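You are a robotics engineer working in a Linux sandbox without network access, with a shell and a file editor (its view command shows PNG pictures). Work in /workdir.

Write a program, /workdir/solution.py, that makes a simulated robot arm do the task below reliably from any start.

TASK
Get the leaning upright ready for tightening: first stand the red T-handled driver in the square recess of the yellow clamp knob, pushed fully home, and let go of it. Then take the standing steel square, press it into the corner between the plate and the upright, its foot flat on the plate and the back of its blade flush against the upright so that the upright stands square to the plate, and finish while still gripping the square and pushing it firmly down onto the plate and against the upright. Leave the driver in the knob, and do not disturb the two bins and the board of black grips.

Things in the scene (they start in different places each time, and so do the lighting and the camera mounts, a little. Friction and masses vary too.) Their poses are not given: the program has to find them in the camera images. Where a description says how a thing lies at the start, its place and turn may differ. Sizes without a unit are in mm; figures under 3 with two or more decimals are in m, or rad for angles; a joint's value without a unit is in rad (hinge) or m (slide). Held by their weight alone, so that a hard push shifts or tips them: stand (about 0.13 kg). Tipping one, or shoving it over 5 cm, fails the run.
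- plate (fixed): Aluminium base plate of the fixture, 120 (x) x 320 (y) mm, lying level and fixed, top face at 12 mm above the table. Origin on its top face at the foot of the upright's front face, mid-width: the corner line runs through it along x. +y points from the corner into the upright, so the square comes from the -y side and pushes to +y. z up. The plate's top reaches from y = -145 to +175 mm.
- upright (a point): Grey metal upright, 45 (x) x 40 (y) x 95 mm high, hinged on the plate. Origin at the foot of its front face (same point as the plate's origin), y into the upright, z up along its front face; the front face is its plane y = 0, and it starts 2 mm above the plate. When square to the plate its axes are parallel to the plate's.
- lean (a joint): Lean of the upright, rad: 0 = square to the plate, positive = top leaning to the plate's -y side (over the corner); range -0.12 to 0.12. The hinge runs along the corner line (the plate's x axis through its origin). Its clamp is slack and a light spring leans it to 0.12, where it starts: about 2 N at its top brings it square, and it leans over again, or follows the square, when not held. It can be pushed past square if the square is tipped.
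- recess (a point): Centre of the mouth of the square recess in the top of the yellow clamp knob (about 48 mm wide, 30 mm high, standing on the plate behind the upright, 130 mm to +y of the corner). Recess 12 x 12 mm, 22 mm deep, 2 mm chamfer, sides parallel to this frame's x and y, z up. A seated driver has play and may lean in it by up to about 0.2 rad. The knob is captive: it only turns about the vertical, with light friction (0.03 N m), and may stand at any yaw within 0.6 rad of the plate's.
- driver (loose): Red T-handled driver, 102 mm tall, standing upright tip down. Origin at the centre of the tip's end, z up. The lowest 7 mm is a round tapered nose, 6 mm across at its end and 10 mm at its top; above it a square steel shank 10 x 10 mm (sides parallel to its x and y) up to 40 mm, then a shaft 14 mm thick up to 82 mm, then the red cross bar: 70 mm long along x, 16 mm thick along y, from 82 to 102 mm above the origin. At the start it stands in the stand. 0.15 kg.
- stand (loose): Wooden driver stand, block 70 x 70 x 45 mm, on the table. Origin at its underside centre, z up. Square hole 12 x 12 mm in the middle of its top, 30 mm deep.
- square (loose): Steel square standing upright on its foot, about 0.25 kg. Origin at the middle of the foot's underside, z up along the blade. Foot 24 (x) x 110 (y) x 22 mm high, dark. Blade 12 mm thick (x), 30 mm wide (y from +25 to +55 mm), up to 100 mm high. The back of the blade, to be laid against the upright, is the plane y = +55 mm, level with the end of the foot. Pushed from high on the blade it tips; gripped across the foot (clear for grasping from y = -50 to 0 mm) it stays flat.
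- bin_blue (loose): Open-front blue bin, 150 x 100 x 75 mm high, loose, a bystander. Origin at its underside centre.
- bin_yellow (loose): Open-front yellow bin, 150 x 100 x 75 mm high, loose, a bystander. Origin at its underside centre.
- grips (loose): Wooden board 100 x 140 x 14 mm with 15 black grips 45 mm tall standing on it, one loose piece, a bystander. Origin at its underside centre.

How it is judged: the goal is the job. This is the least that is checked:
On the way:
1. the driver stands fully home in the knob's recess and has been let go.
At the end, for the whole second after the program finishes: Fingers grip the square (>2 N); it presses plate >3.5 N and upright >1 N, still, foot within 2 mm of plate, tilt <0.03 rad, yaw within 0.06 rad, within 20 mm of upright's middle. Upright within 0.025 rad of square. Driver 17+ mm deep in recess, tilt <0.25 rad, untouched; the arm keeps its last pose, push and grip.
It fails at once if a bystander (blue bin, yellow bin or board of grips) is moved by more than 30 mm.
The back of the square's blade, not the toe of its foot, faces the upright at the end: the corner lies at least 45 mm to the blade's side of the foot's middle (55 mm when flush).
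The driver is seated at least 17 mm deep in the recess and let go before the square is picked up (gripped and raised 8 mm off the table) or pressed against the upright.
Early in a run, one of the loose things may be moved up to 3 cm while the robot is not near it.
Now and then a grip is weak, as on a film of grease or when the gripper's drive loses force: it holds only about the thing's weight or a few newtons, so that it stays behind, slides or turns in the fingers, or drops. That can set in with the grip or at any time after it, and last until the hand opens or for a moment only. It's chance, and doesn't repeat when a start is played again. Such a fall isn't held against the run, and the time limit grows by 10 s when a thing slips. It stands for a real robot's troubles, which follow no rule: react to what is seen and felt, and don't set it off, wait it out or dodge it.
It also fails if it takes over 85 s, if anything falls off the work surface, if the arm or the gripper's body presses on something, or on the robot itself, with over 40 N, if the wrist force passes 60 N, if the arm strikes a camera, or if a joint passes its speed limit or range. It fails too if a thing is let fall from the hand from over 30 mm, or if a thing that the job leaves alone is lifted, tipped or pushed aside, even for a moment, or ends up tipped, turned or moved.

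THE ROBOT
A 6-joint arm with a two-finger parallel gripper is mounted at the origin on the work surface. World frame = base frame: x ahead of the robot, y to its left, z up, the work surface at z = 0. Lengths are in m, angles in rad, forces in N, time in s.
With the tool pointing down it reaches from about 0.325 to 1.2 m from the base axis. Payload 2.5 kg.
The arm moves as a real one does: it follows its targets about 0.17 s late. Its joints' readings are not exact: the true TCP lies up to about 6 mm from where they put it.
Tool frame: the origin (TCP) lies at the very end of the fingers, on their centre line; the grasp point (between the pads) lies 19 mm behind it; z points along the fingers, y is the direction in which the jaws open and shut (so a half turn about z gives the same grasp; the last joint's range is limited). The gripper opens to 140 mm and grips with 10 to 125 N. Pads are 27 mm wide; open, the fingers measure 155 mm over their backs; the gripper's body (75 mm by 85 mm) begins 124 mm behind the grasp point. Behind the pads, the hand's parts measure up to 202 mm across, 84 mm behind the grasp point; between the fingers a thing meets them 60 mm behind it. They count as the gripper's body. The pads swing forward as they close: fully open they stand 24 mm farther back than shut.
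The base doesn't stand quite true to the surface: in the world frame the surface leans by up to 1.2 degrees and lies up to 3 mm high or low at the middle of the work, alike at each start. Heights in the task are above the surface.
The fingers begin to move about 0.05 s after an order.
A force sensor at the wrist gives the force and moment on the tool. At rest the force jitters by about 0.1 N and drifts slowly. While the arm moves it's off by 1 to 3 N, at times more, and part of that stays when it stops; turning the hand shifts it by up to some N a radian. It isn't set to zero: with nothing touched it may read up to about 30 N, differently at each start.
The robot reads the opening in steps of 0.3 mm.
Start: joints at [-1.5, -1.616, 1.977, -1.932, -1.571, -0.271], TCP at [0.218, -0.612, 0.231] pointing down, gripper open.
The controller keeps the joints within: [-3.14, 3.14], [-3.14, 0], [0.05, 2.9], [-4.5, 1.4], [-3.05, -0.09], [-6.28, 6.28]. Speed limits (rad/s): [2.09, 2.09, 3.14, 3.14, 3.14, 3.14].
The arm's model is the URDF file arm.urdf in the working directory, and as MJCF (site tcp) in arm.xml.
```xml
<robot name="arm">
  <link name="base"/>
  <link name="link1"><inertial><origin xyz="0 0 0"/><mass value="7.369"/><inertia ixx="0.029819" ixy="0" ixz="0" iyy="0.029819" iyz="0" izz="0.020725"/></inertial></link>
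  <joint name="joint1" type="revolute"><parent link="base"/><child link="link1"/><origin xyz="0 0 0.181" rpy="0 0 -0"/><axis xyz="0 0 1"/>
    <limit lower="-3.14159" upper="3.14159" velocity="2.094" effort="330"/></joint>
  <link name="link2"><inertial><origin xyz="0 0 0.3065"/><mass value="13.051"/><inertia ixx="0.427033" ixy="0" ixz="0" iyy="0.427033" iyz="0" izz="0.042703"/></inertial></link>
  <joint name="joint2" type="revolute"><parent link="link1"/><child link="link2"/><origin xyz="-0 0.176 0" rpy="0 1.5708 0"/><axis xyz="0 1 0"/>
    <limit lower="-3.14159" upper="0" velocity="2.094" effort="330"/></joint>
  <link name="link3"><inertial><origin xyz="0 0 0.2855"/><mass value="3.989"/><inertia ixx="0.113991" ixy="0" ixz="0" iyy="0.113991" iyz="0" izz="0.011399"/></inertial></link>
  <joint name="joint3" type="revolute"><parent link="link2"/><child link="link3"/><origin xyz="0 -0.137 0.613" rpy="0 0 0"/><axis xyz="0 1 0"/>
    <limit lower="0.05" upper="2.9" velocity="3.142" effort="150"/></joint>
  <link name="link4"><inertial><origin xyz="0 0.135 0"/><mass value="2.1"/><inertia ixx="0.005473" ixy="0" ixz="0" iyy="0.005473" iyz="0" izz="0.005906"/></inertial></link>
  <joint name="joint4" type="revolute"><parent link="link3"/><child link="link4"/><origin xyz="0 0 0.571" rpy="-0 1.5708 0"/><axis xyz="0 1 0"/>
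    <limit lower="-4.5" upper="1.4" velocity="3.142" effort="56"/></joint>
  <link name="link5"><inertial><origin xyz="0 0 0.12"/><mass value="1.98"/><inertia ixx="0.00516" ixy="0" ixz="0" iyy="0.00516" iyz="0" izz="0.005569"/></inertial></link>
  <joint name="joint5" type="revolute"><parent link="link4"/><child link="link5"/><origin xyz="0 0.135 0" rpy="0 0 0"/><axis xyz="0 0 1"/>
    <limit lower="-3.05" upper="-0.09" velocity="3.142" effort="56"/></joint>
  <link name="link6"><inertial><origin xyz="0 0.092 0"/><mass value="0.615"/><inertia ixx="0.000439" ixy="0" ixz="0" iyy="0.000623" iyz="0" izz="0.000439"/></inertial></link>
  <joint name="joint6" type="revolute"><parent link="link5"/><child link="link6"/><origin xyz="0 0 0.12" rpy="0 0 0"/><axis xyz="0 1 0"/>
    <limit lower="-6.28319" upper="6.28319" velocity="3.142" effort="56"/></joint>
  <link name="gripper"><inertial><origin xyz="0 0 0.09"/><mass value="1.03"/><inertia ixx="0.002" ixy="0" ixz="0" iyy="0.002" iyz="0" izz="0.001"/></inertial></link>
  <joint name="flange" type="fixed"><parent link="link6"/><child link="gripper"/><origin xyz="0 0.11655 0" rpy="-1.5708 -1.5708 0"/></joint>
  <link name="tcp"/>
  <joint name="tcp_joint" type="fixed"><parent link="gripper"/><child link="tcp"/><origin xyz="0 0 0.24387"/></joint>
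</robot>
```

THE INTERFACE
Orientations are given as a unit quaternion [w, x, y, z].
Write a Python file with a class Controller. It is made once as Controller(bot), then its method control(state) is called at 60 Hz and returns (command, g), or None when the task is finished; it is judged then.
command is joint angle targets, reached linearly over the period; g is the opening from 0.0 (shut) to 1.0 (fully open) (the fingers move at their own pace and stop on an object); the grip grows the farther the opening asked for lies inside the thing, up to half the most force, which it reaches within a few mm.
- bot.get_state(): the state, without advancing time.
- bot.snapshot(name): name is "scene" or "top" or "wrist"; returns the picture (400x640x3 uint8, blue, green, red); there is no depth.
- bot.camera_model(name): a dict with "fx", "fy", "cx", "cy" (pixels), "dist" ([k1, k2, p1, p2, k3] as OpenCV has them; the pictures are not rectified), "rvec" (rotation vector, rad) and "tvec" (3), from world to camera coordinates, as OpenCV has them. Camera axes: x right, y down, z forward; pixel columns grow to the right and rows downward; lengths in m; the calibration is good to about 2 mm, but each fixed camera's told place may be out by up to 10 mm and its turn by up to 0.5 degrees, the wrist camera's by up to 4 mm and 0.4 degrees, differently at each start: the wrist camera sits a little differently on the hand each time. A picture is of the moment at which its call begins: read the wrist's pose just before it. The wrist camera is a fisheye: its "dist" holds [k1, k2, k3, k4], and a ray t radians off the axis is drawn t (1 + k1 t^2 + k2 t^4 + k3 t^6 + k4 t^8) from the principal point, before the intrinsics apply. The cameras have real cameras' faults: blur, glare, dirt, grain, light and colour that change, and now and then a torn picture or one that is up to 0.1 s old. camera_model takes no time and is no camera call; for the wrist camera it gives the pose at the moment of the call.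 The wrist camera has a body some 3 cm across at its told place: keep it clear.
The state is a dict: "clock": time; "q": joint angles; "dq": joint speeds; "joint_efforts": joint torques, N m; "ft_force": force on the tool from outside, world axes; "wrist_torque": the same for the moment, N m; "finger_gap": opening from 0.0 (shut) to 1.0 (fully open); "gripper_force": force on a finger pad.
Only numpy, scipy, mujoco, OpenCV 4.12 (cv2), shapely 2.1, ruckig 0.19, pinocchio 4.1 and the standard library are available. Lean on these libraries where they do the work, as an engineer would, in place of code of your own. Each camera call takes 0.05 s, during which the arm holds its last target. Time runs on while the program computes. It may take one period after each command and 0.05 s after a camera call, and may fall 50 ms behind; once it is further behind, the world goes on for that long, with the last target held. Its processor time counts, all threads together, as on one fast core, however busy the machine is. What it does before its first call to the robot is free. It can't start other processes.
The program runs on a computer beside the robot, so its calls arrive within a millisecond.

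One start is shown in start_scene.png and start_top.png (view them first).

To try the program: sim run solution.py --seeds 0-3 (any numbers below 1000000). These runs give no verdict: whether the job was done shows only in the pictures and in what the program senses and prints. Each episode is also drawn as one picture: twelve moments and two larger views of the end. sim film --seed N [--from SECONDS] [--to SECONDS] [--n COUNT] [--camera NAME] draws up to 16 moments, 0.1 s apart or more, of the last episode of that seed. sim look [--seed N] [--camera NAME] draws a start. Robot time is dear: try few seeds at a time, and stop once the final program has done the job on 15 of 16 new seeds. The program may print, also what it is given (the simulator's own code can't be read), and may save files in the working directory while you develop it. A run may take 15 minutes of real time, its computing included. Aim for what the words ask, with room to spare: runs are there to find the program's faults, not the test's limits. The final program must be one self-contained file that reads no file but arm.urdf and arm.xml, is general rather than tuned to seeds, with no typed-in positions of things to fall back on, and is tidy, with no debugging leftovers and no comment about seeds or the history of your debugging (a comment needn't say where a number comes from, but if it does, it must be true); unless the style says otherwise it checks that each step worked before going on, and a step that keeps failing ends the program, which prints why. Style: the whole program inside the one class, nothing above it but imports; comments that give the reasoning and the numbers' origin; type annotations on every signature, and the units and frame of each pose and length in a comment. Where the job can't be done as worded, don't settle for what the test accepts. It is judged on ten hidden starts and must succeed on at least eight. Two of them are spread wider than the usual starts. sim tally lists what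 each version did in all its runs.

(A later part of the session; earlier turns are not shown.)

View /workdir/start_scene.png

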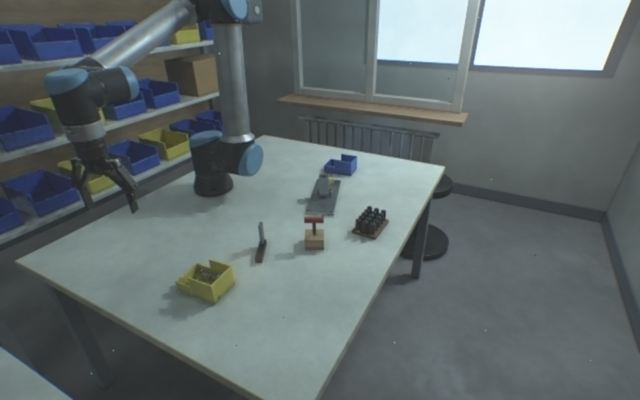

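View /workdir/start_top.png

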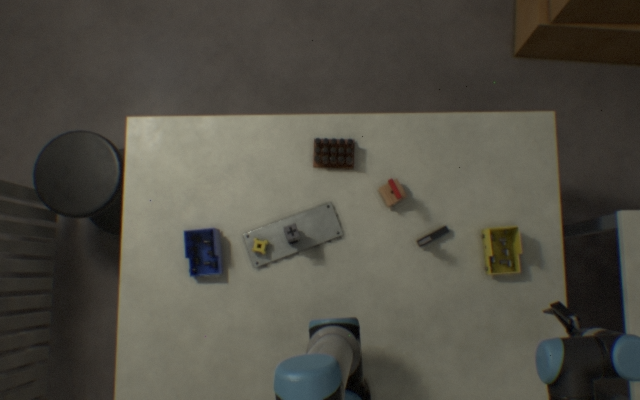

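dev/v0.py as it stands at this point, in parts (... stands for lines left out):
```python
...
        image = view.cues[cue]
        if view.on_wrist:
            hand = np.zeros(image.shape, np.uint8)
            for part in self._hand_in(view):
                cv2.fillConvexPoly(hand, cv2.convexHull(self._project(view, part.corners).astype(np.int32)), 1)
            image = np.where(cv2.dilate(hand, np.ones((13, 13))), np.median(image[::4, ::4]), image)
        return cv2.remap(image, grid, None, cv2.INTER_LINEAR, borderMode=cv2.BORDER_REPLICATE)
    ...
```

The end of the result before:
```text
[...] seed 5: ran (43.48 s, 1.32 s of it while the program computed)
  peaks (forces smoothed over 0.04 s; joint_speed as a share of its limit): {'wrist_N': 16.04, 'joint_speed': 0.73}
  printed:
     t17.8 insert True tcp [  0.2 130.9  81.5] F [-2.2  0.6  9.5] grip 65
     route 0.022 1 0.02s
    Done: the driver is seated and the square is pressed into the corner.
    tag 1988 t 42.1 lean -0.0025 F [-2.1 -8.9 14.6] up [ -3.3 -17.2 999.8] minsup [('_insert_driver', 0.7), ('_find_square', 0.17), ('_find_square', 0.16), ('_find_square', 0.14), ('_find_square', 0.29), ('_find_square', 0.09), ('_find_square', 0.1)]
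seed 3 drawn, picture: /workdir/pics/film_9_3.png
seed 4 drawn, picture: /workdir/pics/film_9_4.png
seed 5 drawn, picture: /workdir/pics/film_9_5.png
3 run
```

```bash
cd /workdir; python3 dev/fits.py 9952; cp m.png m2.png; python3 dev/fits.py 4012 9,10,12,13,15,16,18,19,20,21,22
```

View /workdir/m.png

View /workdir/m2.png

```text
(1, '_calibrate', 4) 0.1 sup 1.00 n 111 d [ 0.2 -0.4  0.1] [ 0.1  0.1 -3. ] h 245.0
(2, '_calibrate', 4) 2.9 sup 1.00 n 110 d [-0.2 -0.2  0.4] [ 0.1 -0.  -1.9] h 202.5
(2, '_find_plate', 6) 2.9 sup 1.00 n 84 d [ 0.6 -0.1 -3.2] [15.2  1.4  1.4] h 12.0
(2, '_find_plate', 5) 2.9 sup 0.88 n 64 d [0.2 0.3 0. ] [ -0.    0.  443.4] h 42.0
(3, '_fit_standing_bar', 1) 5.1 sup 1.00 n 84 d [ 1.2  2.1 -1.3] [12.  -2.1 41.8] h 15.7
(3, '_in_hole', 1) 5.1 sup 0.66 n 103 d [ 3.4  5.4 -0.5] [-0.  -0.   2.5] h -0.5
(4, '_pick_driver', 2) 8.2 sup 0.94 n 96 d [-0.1 -1.5  0.1] [-16.8   2.6  -8.6] h 14.5
(5, '_driver_in_hand', 3) 9.2 sup 0.97 n 106 d [ 0.6 -0.   1.7] [ 4.7 -3.9 -0.8] h 31.4
(6, '_driver_in_hand', 3) 13.7 sup 0.98 n 105 d [-0.1 -0.2  0.9] [ 0.6  0.6 -1. ] h 56.8
(6, '_insert_driver', 9) 13.7 sup 0.92 n 79 d [0.1 0.6 0. ] [-0. -0. -0.] h 12.0
(7, '_driver_in_hand', 3) 17.6 sup 0.94 n 109 d [ 0.9 -1.3  0.8] [-11.6  -5.6  -0.5] h 22.1
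(8, '_fit_standing_bar', 1) 19.2 sup 0.98 n 86 d [-1.6 -3.5  3.1] [-31.2  13.8  43. ] h 20.1
(9, '_find_square', 3) 21.4 sup 0.47 n 102 d [  1.6 -15.4   0.2] [   -0.      0.  -2702.7] h 0.2
(10, '_find_square', 3) 24.4 sup 0.22 n 172 d [-0.3 15.6 -1.7] [70.5  3.9  3.1] h 13.7
(12, '_find_square', 3) 30.6 sup 0.51 n 190 d [ 0.1  1.2 -5.7] [-144.9   10.9   -0.8] h 14.4
(13, '_find_square', 3) 33.7 sup 0.22 n 171 d [-0.3 15.6 -1.8] [70.8  4.2  3.2] h 13.7
(15, '_find_square', 3) 39.9 sup 0.51 n 189 d [-0.5  0.9 -5.7] [-145.3   13.5    2.3] h 13.8
(16, '_find_square', 3) 42.9 sup 0.22 n 173 d [-0.3 15.5 -1.7] [70.3  4.5  3.2] h 13.6
(17, '_find_square', 3) 45.9 sup 0.85 n 155 d [ 0.1 13.6  0.7] [  0.   -0.  154.8] h 0.7
(18, '_pick_square', 3) 48.8 sup 0.91 n 220 d [ 1.2  0.2 -2.1] [ 0.  -0.   3.8] h -1.4
(19, '_pick_square', 3) 51.6 sup 0.79 n 197 d [ 0.6 -0.  -0. ] [-0.  -1.2 -4.5] h -1.5
(20, '_check_square', 3) 52.8 sup 0.92 n 190 d [ 0.1 -0.6 -0.2] [-8.2 -0.8 -0.9] h 21.5
(21, '_check_square', 3) 55.8 sup 0.89 n 190 d [ 0.  -0.2  0.6] [-10.   -4.1  -0.9] h 17.4
(21, '_press_square', 2) 55.8 sup 1.00 n 106 d [-0.1  0.2 -0.2] [-0. -0. -0.] h 11.8
(22, '_check_square', 3) 62.5 sup 0.92 n 187 d [ 0.1 -1.2 -0.8] [-13.9  -4.   -0.9] h 11.0
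(22, '_press_square', 2) 62.5 sup 1.00 n 120 d [0. 0. 0.] [-2.3 -0.   0. ] h 11.8
up [ -3.1 -15.  999.9]
(1, '_calibrate', 4) 0.1 sup 0.97 n 120 d [-0.6 -0.5 -4.7] [ 0.1  0.  -1.8] h 249.3
(2, '_calibrate', 4) 2.9 sup 0.85 n 119 d [-0.5 -0.2  0.5] [-0.   0.1  1.8] h 202.2
(2, '_find_plate', 6) 2.9 sup 1.00 n 87 d [ 0.8  0.9 -3. ] [16.8 -0.3  5.3] h 12.0
(2, '_find_plate', 5) 2.9 sup 0.86 n 65 d [-0.1  0.3 -0. ] [ -0.   -0.  496.3] h 42.0
(3, '_fit_standing_bar', 1) 5.0 sup 1.00 n 86 d [-0.4  1.7  1.1] [28.5 -1.1 29. ] h 18.1
(3, '_in_hole', 1) 5.0 sup 0.92 n 95 d [-3.5  5.8  0. ] [ 0.   0.  10.2] h 0.0
(4, '_pick_driver', 2) 8.2 sup 0.94 n 98 d [-0.1 -1.3  0.1] [-17.6  -2.2   3.6] h 15.1
(5, '_driver_in_hand', 3) 9.1 sup 0.94 n 110 d [ 0.4 -0.4  1.9] [ 1.9 -3.6 -1.2] h 32.3
(6, '_driver_in_hand', 3) 13.8 sup 0.99 n 109 d [-0.3 -0.8  1. ] [-4.9  2.6 -0.5] h 56.9
(6, '_insert_driver', 9) 13.8 sup 0.89 n 79 d [0.7 0.9 0. ] [-0. -0. -0.] h 12.0
(7, '_driver_in_hand', 3) 17.7 sup 0.94 n 111 d [ 0.8 -1.1  0.7] [-9.4 -4.5 -0.8] h 21.6
(8, '_fit_standing_bar', 1) 19.3 sup 0.95 n 88 d [-2.8 -4.6  4.3] [-40.7  18.8 -63.9] h 21.3
(9, '_find_square', 3) 21.3 sup 0.52 n 148 d [ 1.3  2.3 15.1] [    8.  -2984.8   -65.8] h 14.0
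(11, '_find_square', 3) 27.8 sup 0.54 n 135 d [9.3 9.3 1.3] [-0.   0.  46.3] h 1.3
(12, '_find_square', 3) 30.4 sup 0.76 n 75 d [7.9 5.2 2.9] [ -9.8  -0.  119.7] h 10.1
(13, '_find_square', 3) 32.8 sup 0.39 n 167 d [-2.9 11.5 -0.1] [  0.   0. 306.] h 11.9
(15, '_find_square', 3) 40.2 sup 0.54 n 135 d [9.3 9.3 1.2] [ 0.   0.  47.4] h 1.2
(16, '_find_square', 3) 42.8 sup 0.83 n 61 d [ 0.9  0.6 15.2] [   -4.2 -2988.1  -230.8] h 25.5
(17, '_find_square', 3) 45.3 sup 0.51 n 174 d [-0.6  1.9  1.3] [  -19.5   176.5 -3134.1] h 25.2
(19, '_find_square', 3) 52.6 sup 0.60 n 113 d [ 3.   4.9 13.5] [   20.2 -2981.9   -59.8] h 15.8
(20, '_find_square', 3) 55.1 sup 0.89 n 170 d [-1.  22.  -0.5] [  0.   -0.  189.6] h -0.5
(21, '_pick_square', 3) 58.2 sup 0.86 n 225 d [ 0.5  0.9 -2. ] [-0.  -0.   3.3] h -2.5
(22, '_pick_square', 3) 61.0 sup 0.73 n 207 d [0.8 0.1 0.4] [ 0.  -0.8 -0.6] h -2.1
(23, '_check_square', 3) 62.2 sup 0.87 n 196 d [ 0.1 -0.9  0.6] [-12.5  -2.1  -2.3] h 22.4
(24, '_check_square', 3) 64.7 sup 0.79 n 198 d [-0.1 -0.3  1.9] [-10.8  -2.1  -2.4] h 18.8
(24, '_press_square', 2) 64.7 sup 0.91 n 109 d [-0.   0.6 -0.3] [-0. -0. -0.] h 11.7
(25, '_check_square', 3) 71.7 sup 0.77 n 195 d [ 0.2 -1.8  0. ] [-17.2  -1.3  -2.1] h 10.2
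(25, '_press_square', 2) 71.7 sup 0.89 n 128 d [0. 0. 0.] [-2.4 -0.  -0. ] h 11.7
up [  0.7 -16.8 999.9]
```

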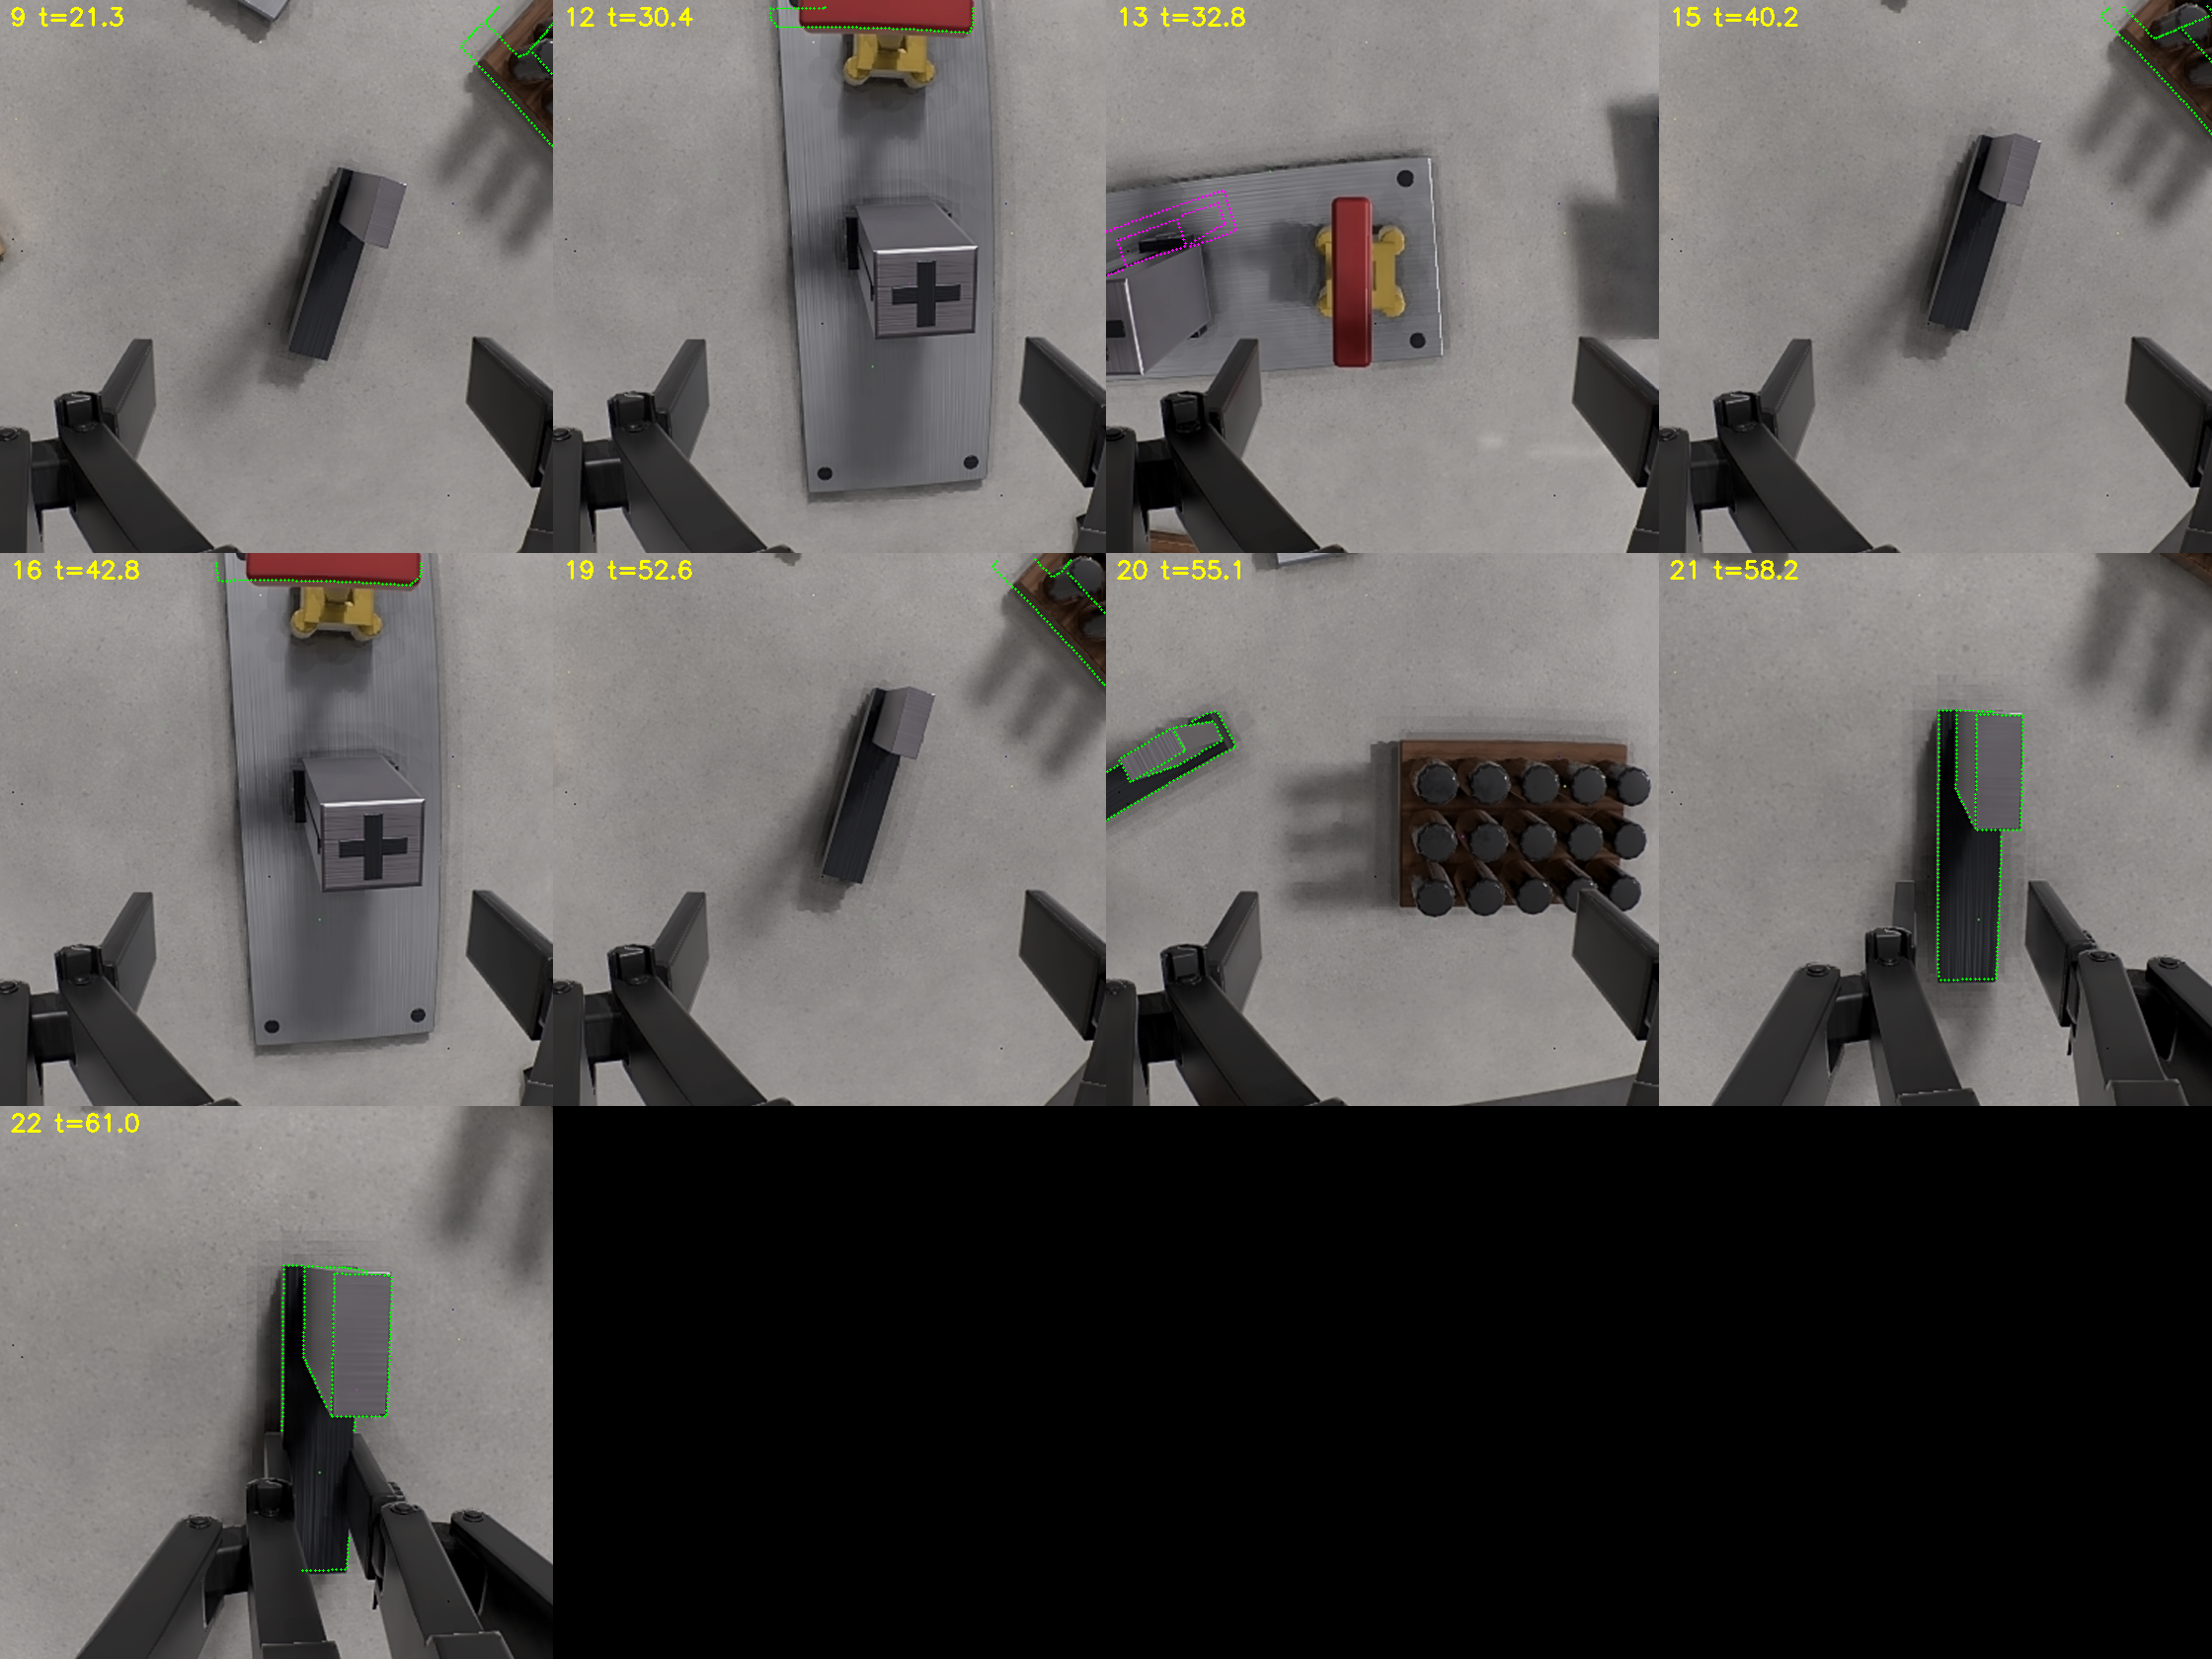

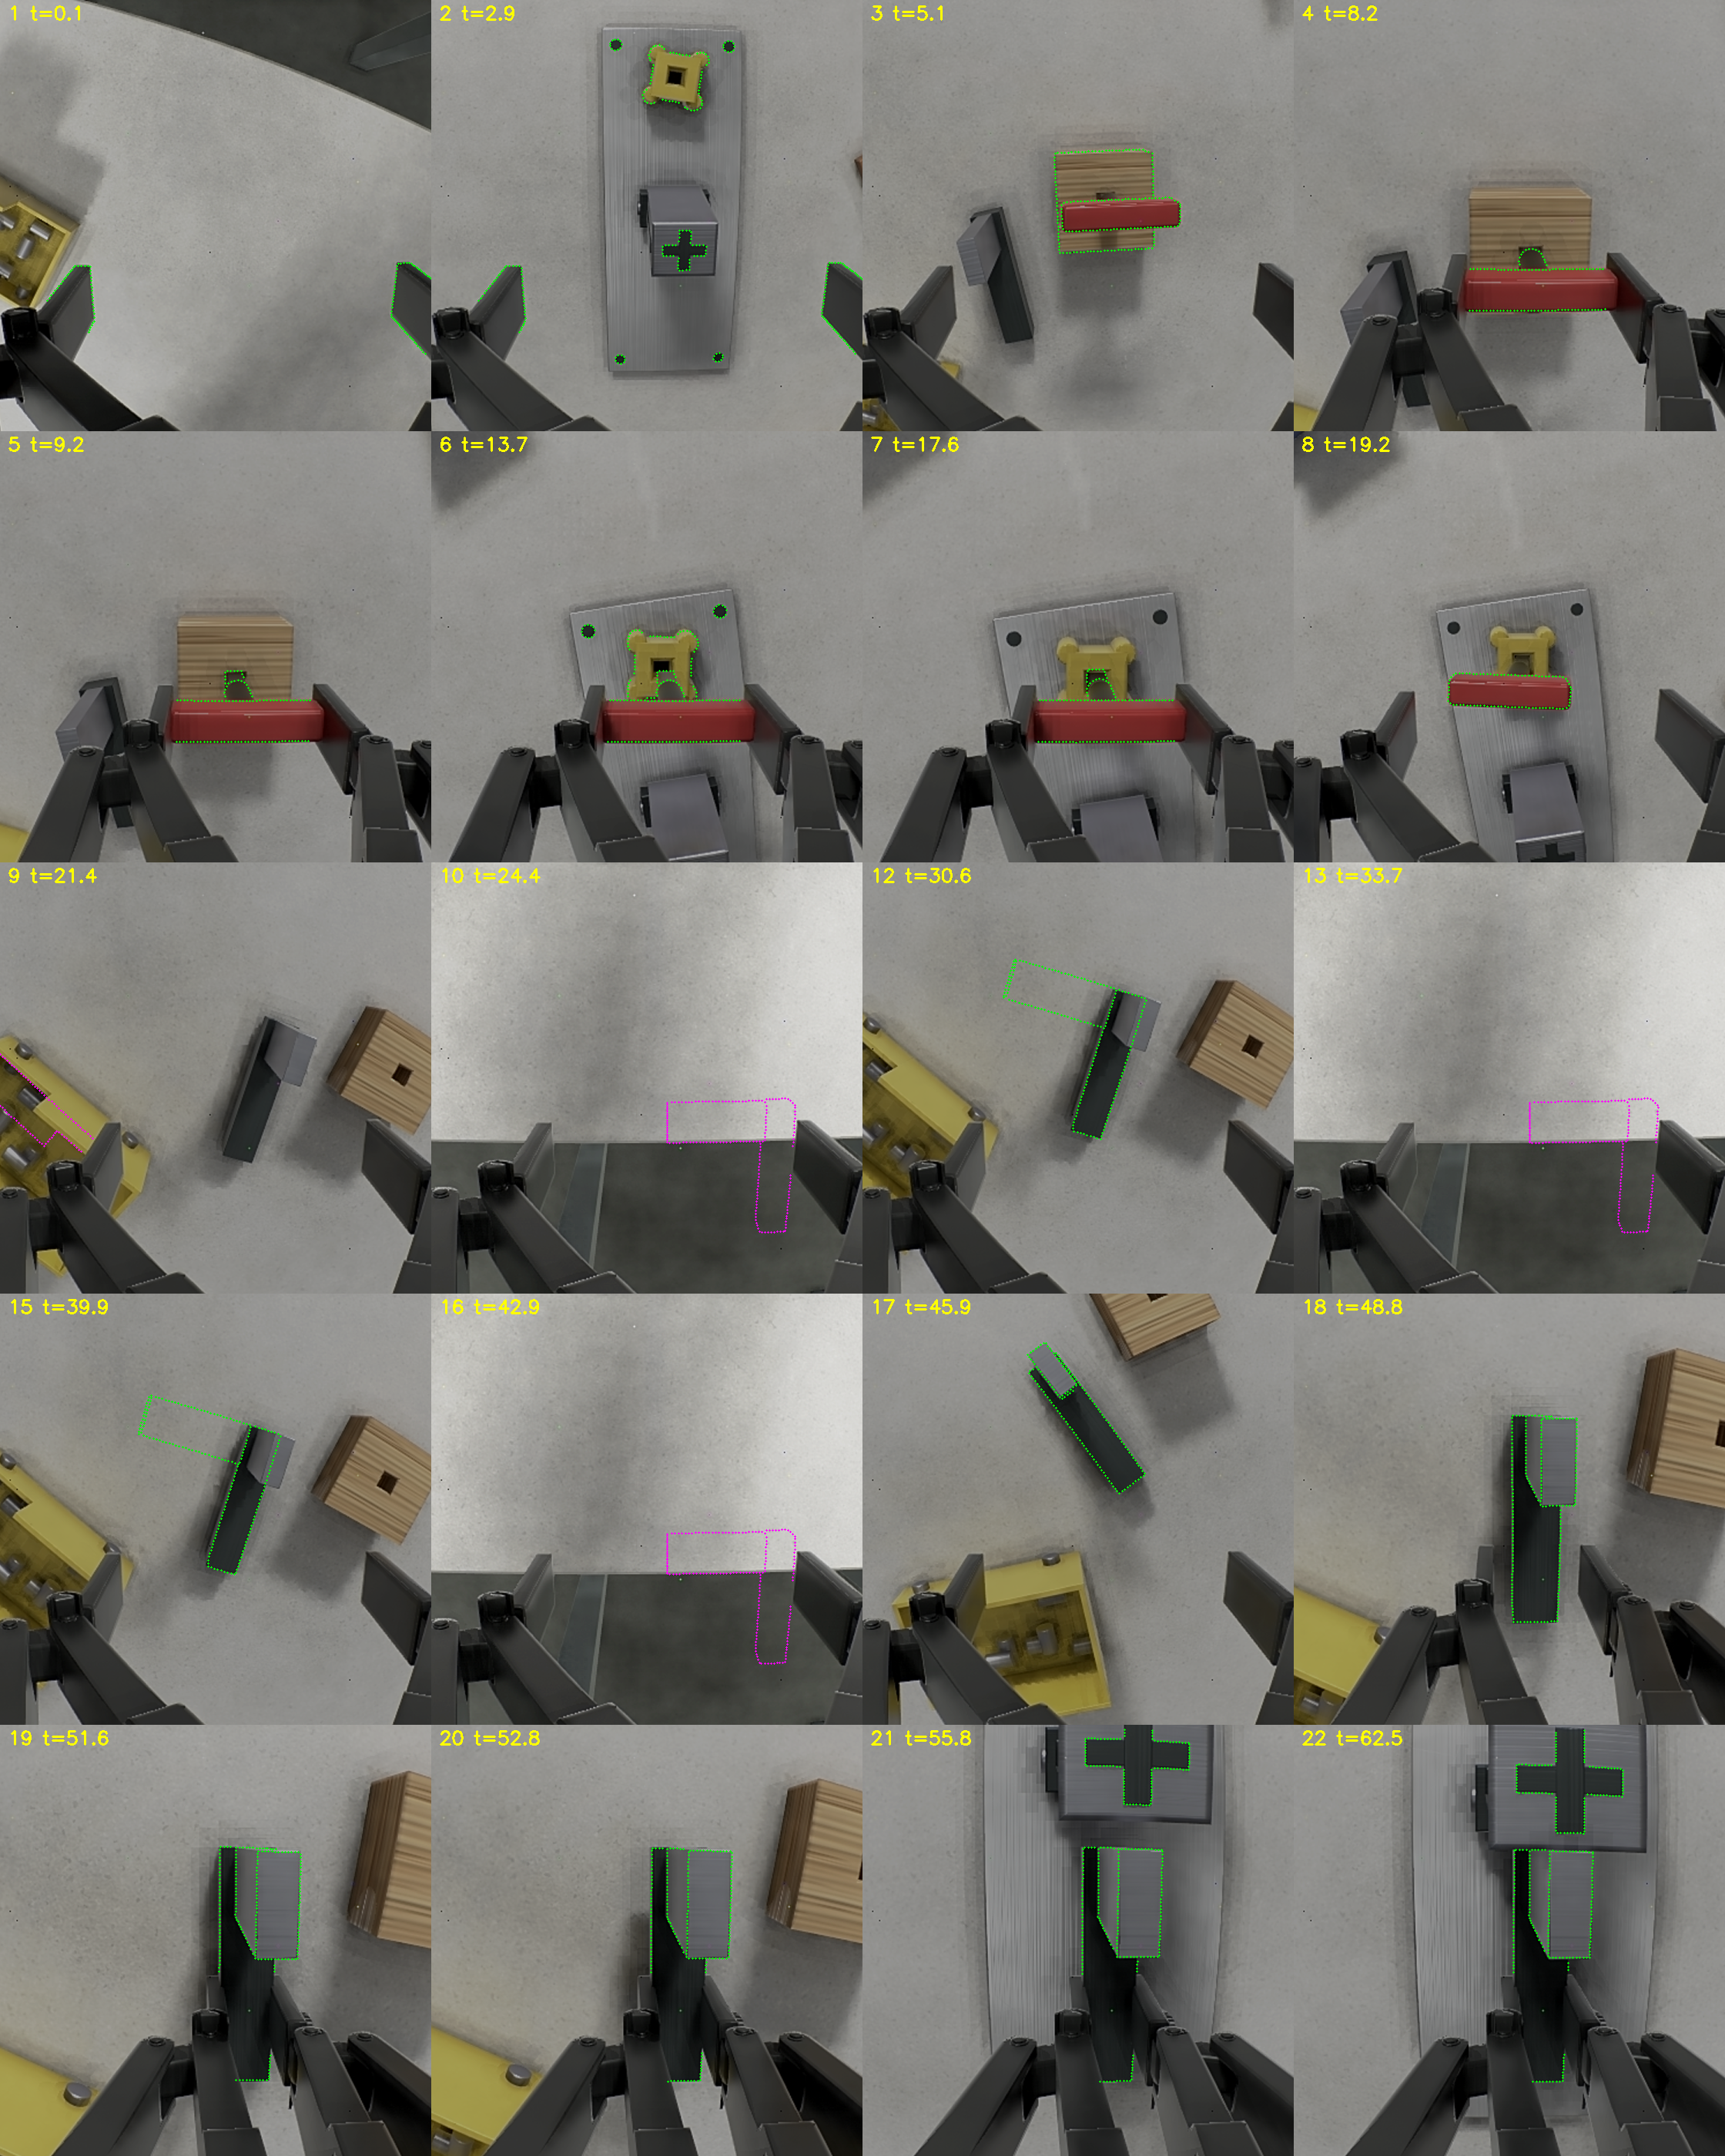

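```bash
cd /workdir; python3 - <<'E'
s=open('solution.py').read()
a=s.index("    def _find_square("); b=s.index("    def _stand_square_up(")
s=s[:a]+'''    def _find_square(self, hint: np.ndarray) -> Steps:
        """Returns the square's pose, standing or on its side, or None."""
        self.gap = 0.115  # the fingers out of the picture's middle
        for _ in range(2):
            yaw = self._nearest_yaw(self._ahead_yaw(hint), np.pi)
            yield from self._travel(self._hand_at(hint[:3, 3], yaw, self.CLEAR_HEIGHT, 0.02))
            square = self._recognise_square(self._look(), hint[:3, 3])
            if square is None or np.linalg.norm((square - hint)[:2, 3]) < 0.06:
                break
            hint = self._level(square[:3, 3], self._ahead_yaw(square, -np.pi / 2), 0)  # look again from above it
        return square

    def _recognise_square(self, view: View, near: np.ndarray) -> np.ndarray | None:
        """Tries each way of resting on each dark bar around the world point near."""
        square, best = None, 0.6
        feet = self._search(view, "dark", (self.FOOT_WIDTH, 0.08), 0.02, near, 0.17, 6)
        for foot in [foot for foot in feet if self._may_be_square(foot)][:2]:
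            for guesses, slack in self._square_postures(foot):
                guesses = self._sweep(view, self.square_parts, guesses)
                pose, support = self._fit(view, self.square_parts, guesses, slack, reach=5)
                pixels = self._project(view, self._apply(pose, self.square_parts[0].corners))
                # A piece of outline at the picture's border fits too many things.
                if support > best and np.all((pixels > -15) & (pixels < np.add(view.image.shape[1::-1], 15))):
                    square, best = pose, support
            if best > 0.7:
                break
        return square

    def _may_be_square(self, foot: np.ndarray) -> bool:
        """Whether a dark bar is away from the other dark things."""
        taken = shapely.union(self.bystanders, self._footprint(self.plate, self.fixture_corners))
        return not taken.contains(shapely.Point(foot[:2, 3]))

    def _square_postures(self, foot: np.ndarray) -> list[tuple[list[np.ndarray], Sequence[float]]]:
        """Ways the square may rest, given the dark bar that its foot makes: (poses to try, slack of the fit)."""
        def flat(height: float, spread: float) -> list[np.ndarray]:
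            # The blade hides one end of the foot, which shifts the bar's middle and skews it.
            return [self._level(foot[:3, 3], self._yaw_of(foot) + turn, height) @ self._pose((0, 0.01, 0))
                    for turn in np.add.outer((0, np.pi), np.arange(-spread, spread + 0.01, 0.07)).ravel()]

        grounds = {self._ground(self._apply(foot, (0, y, 0))) for y in (-0.065, 0, 0.065)}
        postures = [(flat(ground, 0.35), (0.003, 0.003, 0.002, 0, 0, 0.05)) for ground in sorted(grounds)]
        if len(grounds) > 1:  # one end up on the plate's edge
            postures.append(([pose @ self._pose(turn=(pitch, 0, 0)) for pose in flat(0.008, 0.21) for pitch in (-0.14, 0.14)],
                             (0.003, 0.003, 0.003, 0.05, 0, 0.05)))
        # On its side the thinner blade sinks until its top touches: 6 mm in 78 mm, 0.077 rad.
        sides = [pose @ self._pose(turn=(0, side * (np.pi / 2 + 0.077), 0)) @ self._pose((0, -0.01, -0.011))
                 for pose in flat(self._ground(foot[:3, 3]) + 0.013, 0.14) for side in (-1, 1)]
        return postures + [(sides, (0.002, 0.003, 0.003, 0.05, 0.03, 0.03))]

'''+s[b:]
s=s.replace('''        return [foot for foot in feet if self.bystanders.distance(shapely.Point(foot[:2, 3])) > 0.005]''','''        return [foot for foot in feet if self._may_be_square(foot)]''')
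s=s.replace('''        fixture = self._footprint(self.plate, self._box((-35, -12, 0), (35, 175, 0)))
''','')
s=s.replace("obstacles = [(fixture, 0.005),","obstacles = [(self._footprint(self.plate, self.fixture_corners), 0.005),")
s=s.replace('''(60, 175, 0))

    def _leaning''','''(60, 175, 0))
        self.fixture_corners = box((-35, -12, 0), (35, 175, 0))  # around the leaning upright and the seated driver

    def _leaning''')
s=s.replace('''                             part(box((-6, 25, 22), (6, 55, 100)), "any", 1),
                             part(box((-6, 25, 100), (6, 55, 100)), "any", 2)]''','''                             part(box((-12, -55, 22), (12, 55, 22)), "dark", 1),
                             part(box((-6, 25, 22), (6, 55, 100)), "any", 2),
                             part(box((-6, 25, 100), (6, 55, 100)), "any", 3)]''')
s=s.replace('''        hiding = list(hidden_by)
        if hand_hides:
            hiding += self._placed(view.tool, self._hand_parts(view.gap))
        to_camera = np.linalg.inv(self._camera(view))
        covers = shapely.union_all([self._silhouette(view, part.corners)[2] for part in self._placed(to_camera, hiding)])
        shapely.prepare(covers)
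''','''        to_camera = np.linalg.inv(self._camera(view))
        covers = self._covered(view, list(hidden_by) + (self._hand_in(view) if hand_hides else []))
''')
s=s.replace('''    @staticmethod
    def _silhouette(''','''    def _sweep(self, view: View, parts: Sequence[Part], guesses: Sequence[np.ndarray]) -> list[np.ndarray]:
        """Slides each guess over the table, 20 mm to every side; returns the three poses that meet most edges."""
        to_camera, covers = np.linalg.inv(self._camera(view)), self._covered(view, self._hand_in(view))
        shifts = np.array(list(itertools.product(np.arange(-0.02, 0.021, 0.002), repeat=2))) @ self.plate[:3, :2].T
        scores, poses = [], []
        for guess in guesses:
            points, _, normal, cues = (each[::3] for each in self._outline(view, parts, to_camera @ guess, covers))
            hits = np.zeros((len(shifts), max(len(points), 1)))
            for cue in set(cues):
                mine = cues == cue
                moved = self._apply(guess, points[mine]) + shifts[:, None]
                pixels = self._project(view, moved.reshape(-1, 3)).reshape(len(shifts), -1, 2)
                hits[:, mine] = self._fall(view, cue, pixels - 2 * normal[mine], pixels + 2 * normal[mine])
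            score = np.clip(hits / 0.2, 0, 1).mean(axis=1)
            scores.append(score.max())
            poses.append(self._pose(shifts[score.argmax()]) @ guess)
        return [poses[i] for i in np.argsort(scores)[-3:]]

    def _hand_in(self, view: View) -> list[Part]:
        """The hand's parts in the world frame."""
        return self._placed(view.tool, self._hand_parts(view.gap))

    def _covered(self, view: View, parts: Sequence[Part]) -> shapely.Geometry:
        """The area, in undistorted pixels, hidden by parts given in the world frame."""
        seen = self._placed(np.linalg.inv(self._camera(view)), parts)
        area = shapely.union_all([self._silhouette(view, part.corners)[2] for part in seen])
        shapely.prepare(area)
        return area

    @staticmethod
    def _silhouette(''')
s=s.replace("for part in self._placed(view.tool, self._hand_parts(view.gap)):\n                cv2.fill","for part in self._hand_in(view):\n                cv2.fill")
a=s.index("    @staticmethod\n    def _edges("); b=s.index("        peak = np.clip((slope")
s=s[:a]+'''    @staticmethod
    def _fall(view: View, cue: str, inner: np.ndarray, outer: np.ndarray) -> np.ndarray:
        """How much a cue falls from the inner pixels to the outer. For bare steel ("any") every change counts."""
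        inside, outside = (cv2.remap(view.cues[cue], pixels.astype(np.float32), None, cv2.INTER_LINEAR,
                                     borderMode=cv2.BORDER_REPLICATE) for pixels in (inner, outer))
        return np.sqrt(np.mean((inside - outside) ** 2, axis=2)) if cue == "any" else inside - outside

    def _edges(self, view: View, pixel: np.ndarray, normal: np.ndarray, cues: np.ndarray,
               reach: float) -> tuple[np.ndarray, np.ndarray]:
        """The best edge within reach pixels along each normal: its offset (pixels) and strength (0 to 1)."""
        steps = np.arange(-reach, reach + 0.01, 0.5)
        slope = np.zeros((len(pixel), len(steps)))
        for cue in set(cues):
            mine = cues == cue
            inner, outer = (pixel[mine, None] + (steps[:, None] + half) * normal[mine, None] for half in (-0.5, 0.5))
            slope[mine] = self._fall(view, cue, inner, outer)
'''+s[b:]
open('solution.py','w').write(s)
E
cat > dev/t_sq.py <<'E'
import sys,pickle,time,glob; sys.path.insert(0,'.')
import numpy as np,cv2
from solution import Controller
out=[]
class C(Controller):
    def _fit(s,*a,**k):
        p,sup=super()._fit(*a,**k); s.sups.append(round(sup,2)); return p,sup
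for fn in sys.argv[1:]:
    shots,log,fits,plate=pickle.load(open(f'dev/data/r_{fn}.pkl','rb'))
    class B:
        def get_state(s): return shots[0]['st']
    c=C(B()); c.plate=plate; c.mount_fix=fits[-1]['mount']; s=shots[0]; c.sups=[]
    top=c._view('top',s['im'],s['cam'],s['st']); rough=c._plate_about(top,c._spot(top,'yellow',(.04,.04),.04)[0])[1]
    c.bystanders=c._bulky_things(top,plate[:3,3]-rough[:3,3])
    for i in sorted({f['idx'] for f in fits if f.get('who','') in ('_find_square','_recognise_square','_fit_standing_bar')or ('who' not in f and f['idx'] in (3,9,10))}):
        s=shots[i]; v=c._view('wrist',s['im'],s['cam'],s['st']); c.sups=[]; t=time.time()
        p=c._recognise_square(v,c._apply(v.tool,(.02,0,0))); print(fn,i,c.sups,None if p is None else p[:3,3].round(4),round(time.time()-t,2))
        im=cv2.convertScaleAbs(s['im'],alpha=140/np.median(s['im']))
        if p is not None:
            for q in c._outline(v,c.square_parts,np.linalg.inv(c._camera(v))@p,c._covered(v,c._hand_in(v)))[1]: im[int(q[1]+.5),int(q[0]+.5)]=(0,255,0)
        cv2.putText(im,f'{fn} {i}',(130,20),0,.6,(0,255,255)); out.append(im[:330,120:520])
while len(out)%5: out.append(out[0]*0)
cv2.imwrite('m.png',np.vstack([np.hstack(out[i:i+5]) for i in range(0,len(out),5)]))
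E
python3 dev/t_sq.py 328 4012 9952 1988
```

View /workdir/m.png

```text
328 3 [0.84, 0.52] [ 0.5589 -0.3274 -0.0077] 0.28
328 9 [] None 0.02
328 10 [0.96, 0.48] [ 0.558  -0.3273 -0.0076] 0.27
4012 3 [0.27, 0.21] None 0.25
4012 8 [0.27, 0.18, 0.3, 0.43, 0.41, 0.23] None 0.64
4012 9 [0.78, 0.28] [ 0.6912 -0.209  -0.0069] 0.29
4012 11 [0.77, 0.27] [ 0.6912 -0.2088 -0.0071] 0.26
4012 12 [0.24, 0.26, 0.17, 0.19, 0.19, 0.18] None 0.78
4012 13 [0.23, 0.23, 0.26, 0.26] None 0.55
4012 15 [0.77, 0.3] [ 0.6912 -0.2088 -0.007 ] 0.27
4012 16 [0.22, 0.24, 0.17, 0.19, 0.19, 0.18] None 0.82
4012 17 [0.38, 0.35, 0.33, 0.39, 0.22, 0.22] None 0.81
4012 19 [0.77, 0.27] [ 0.6912 -0.2088 -0.007 ] 0.27
4012 20 [0.9, 0.34] [ 0.692  -0.2089 -0.0065] 0.3
9952 3 [0.95, 0.53] [ 0.5594 -0.38   -0.0095] 0.25
9952 8 [0.22, 0.18, 0.33, 0.41] None 0.49
9952 9 [0.77, 0.27] [ 0.5594 -0.3804 -0.0094] 0.26
9952 10 [0.15, 0.15, 0.14, 0.12] None 0.47
9952 12 [0.35, 0.45, 0.79, 0.51] [ 0.5595 -0.3801 -0.0095] 0.55
9952 13 [0.13, 0.16, 0.14, 0.12] None 0.52
9952 15 [0.79, 0.51] [ 0.5595 -0.3801 -0.0094] 0.28
9952 16 [0.12, 0.16, 0.15, 0.12] None 0.48
9952 17 [0.85, 0.44] [ 0.5588 -0.3801 -0.0087] 0.29
1988 3 [0.48, 0.39, 0.12, 0.14] None 0.51
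1988 8 [0.46, 0.5, 0.21, 0.27] None 0.52
1988 9 [0.09, 0.09, 0.13, 0.24] None 0.49
1988 10 [0.99, 0.52] [ 0.3503 -0.2566 -0.0073] 0.28
```

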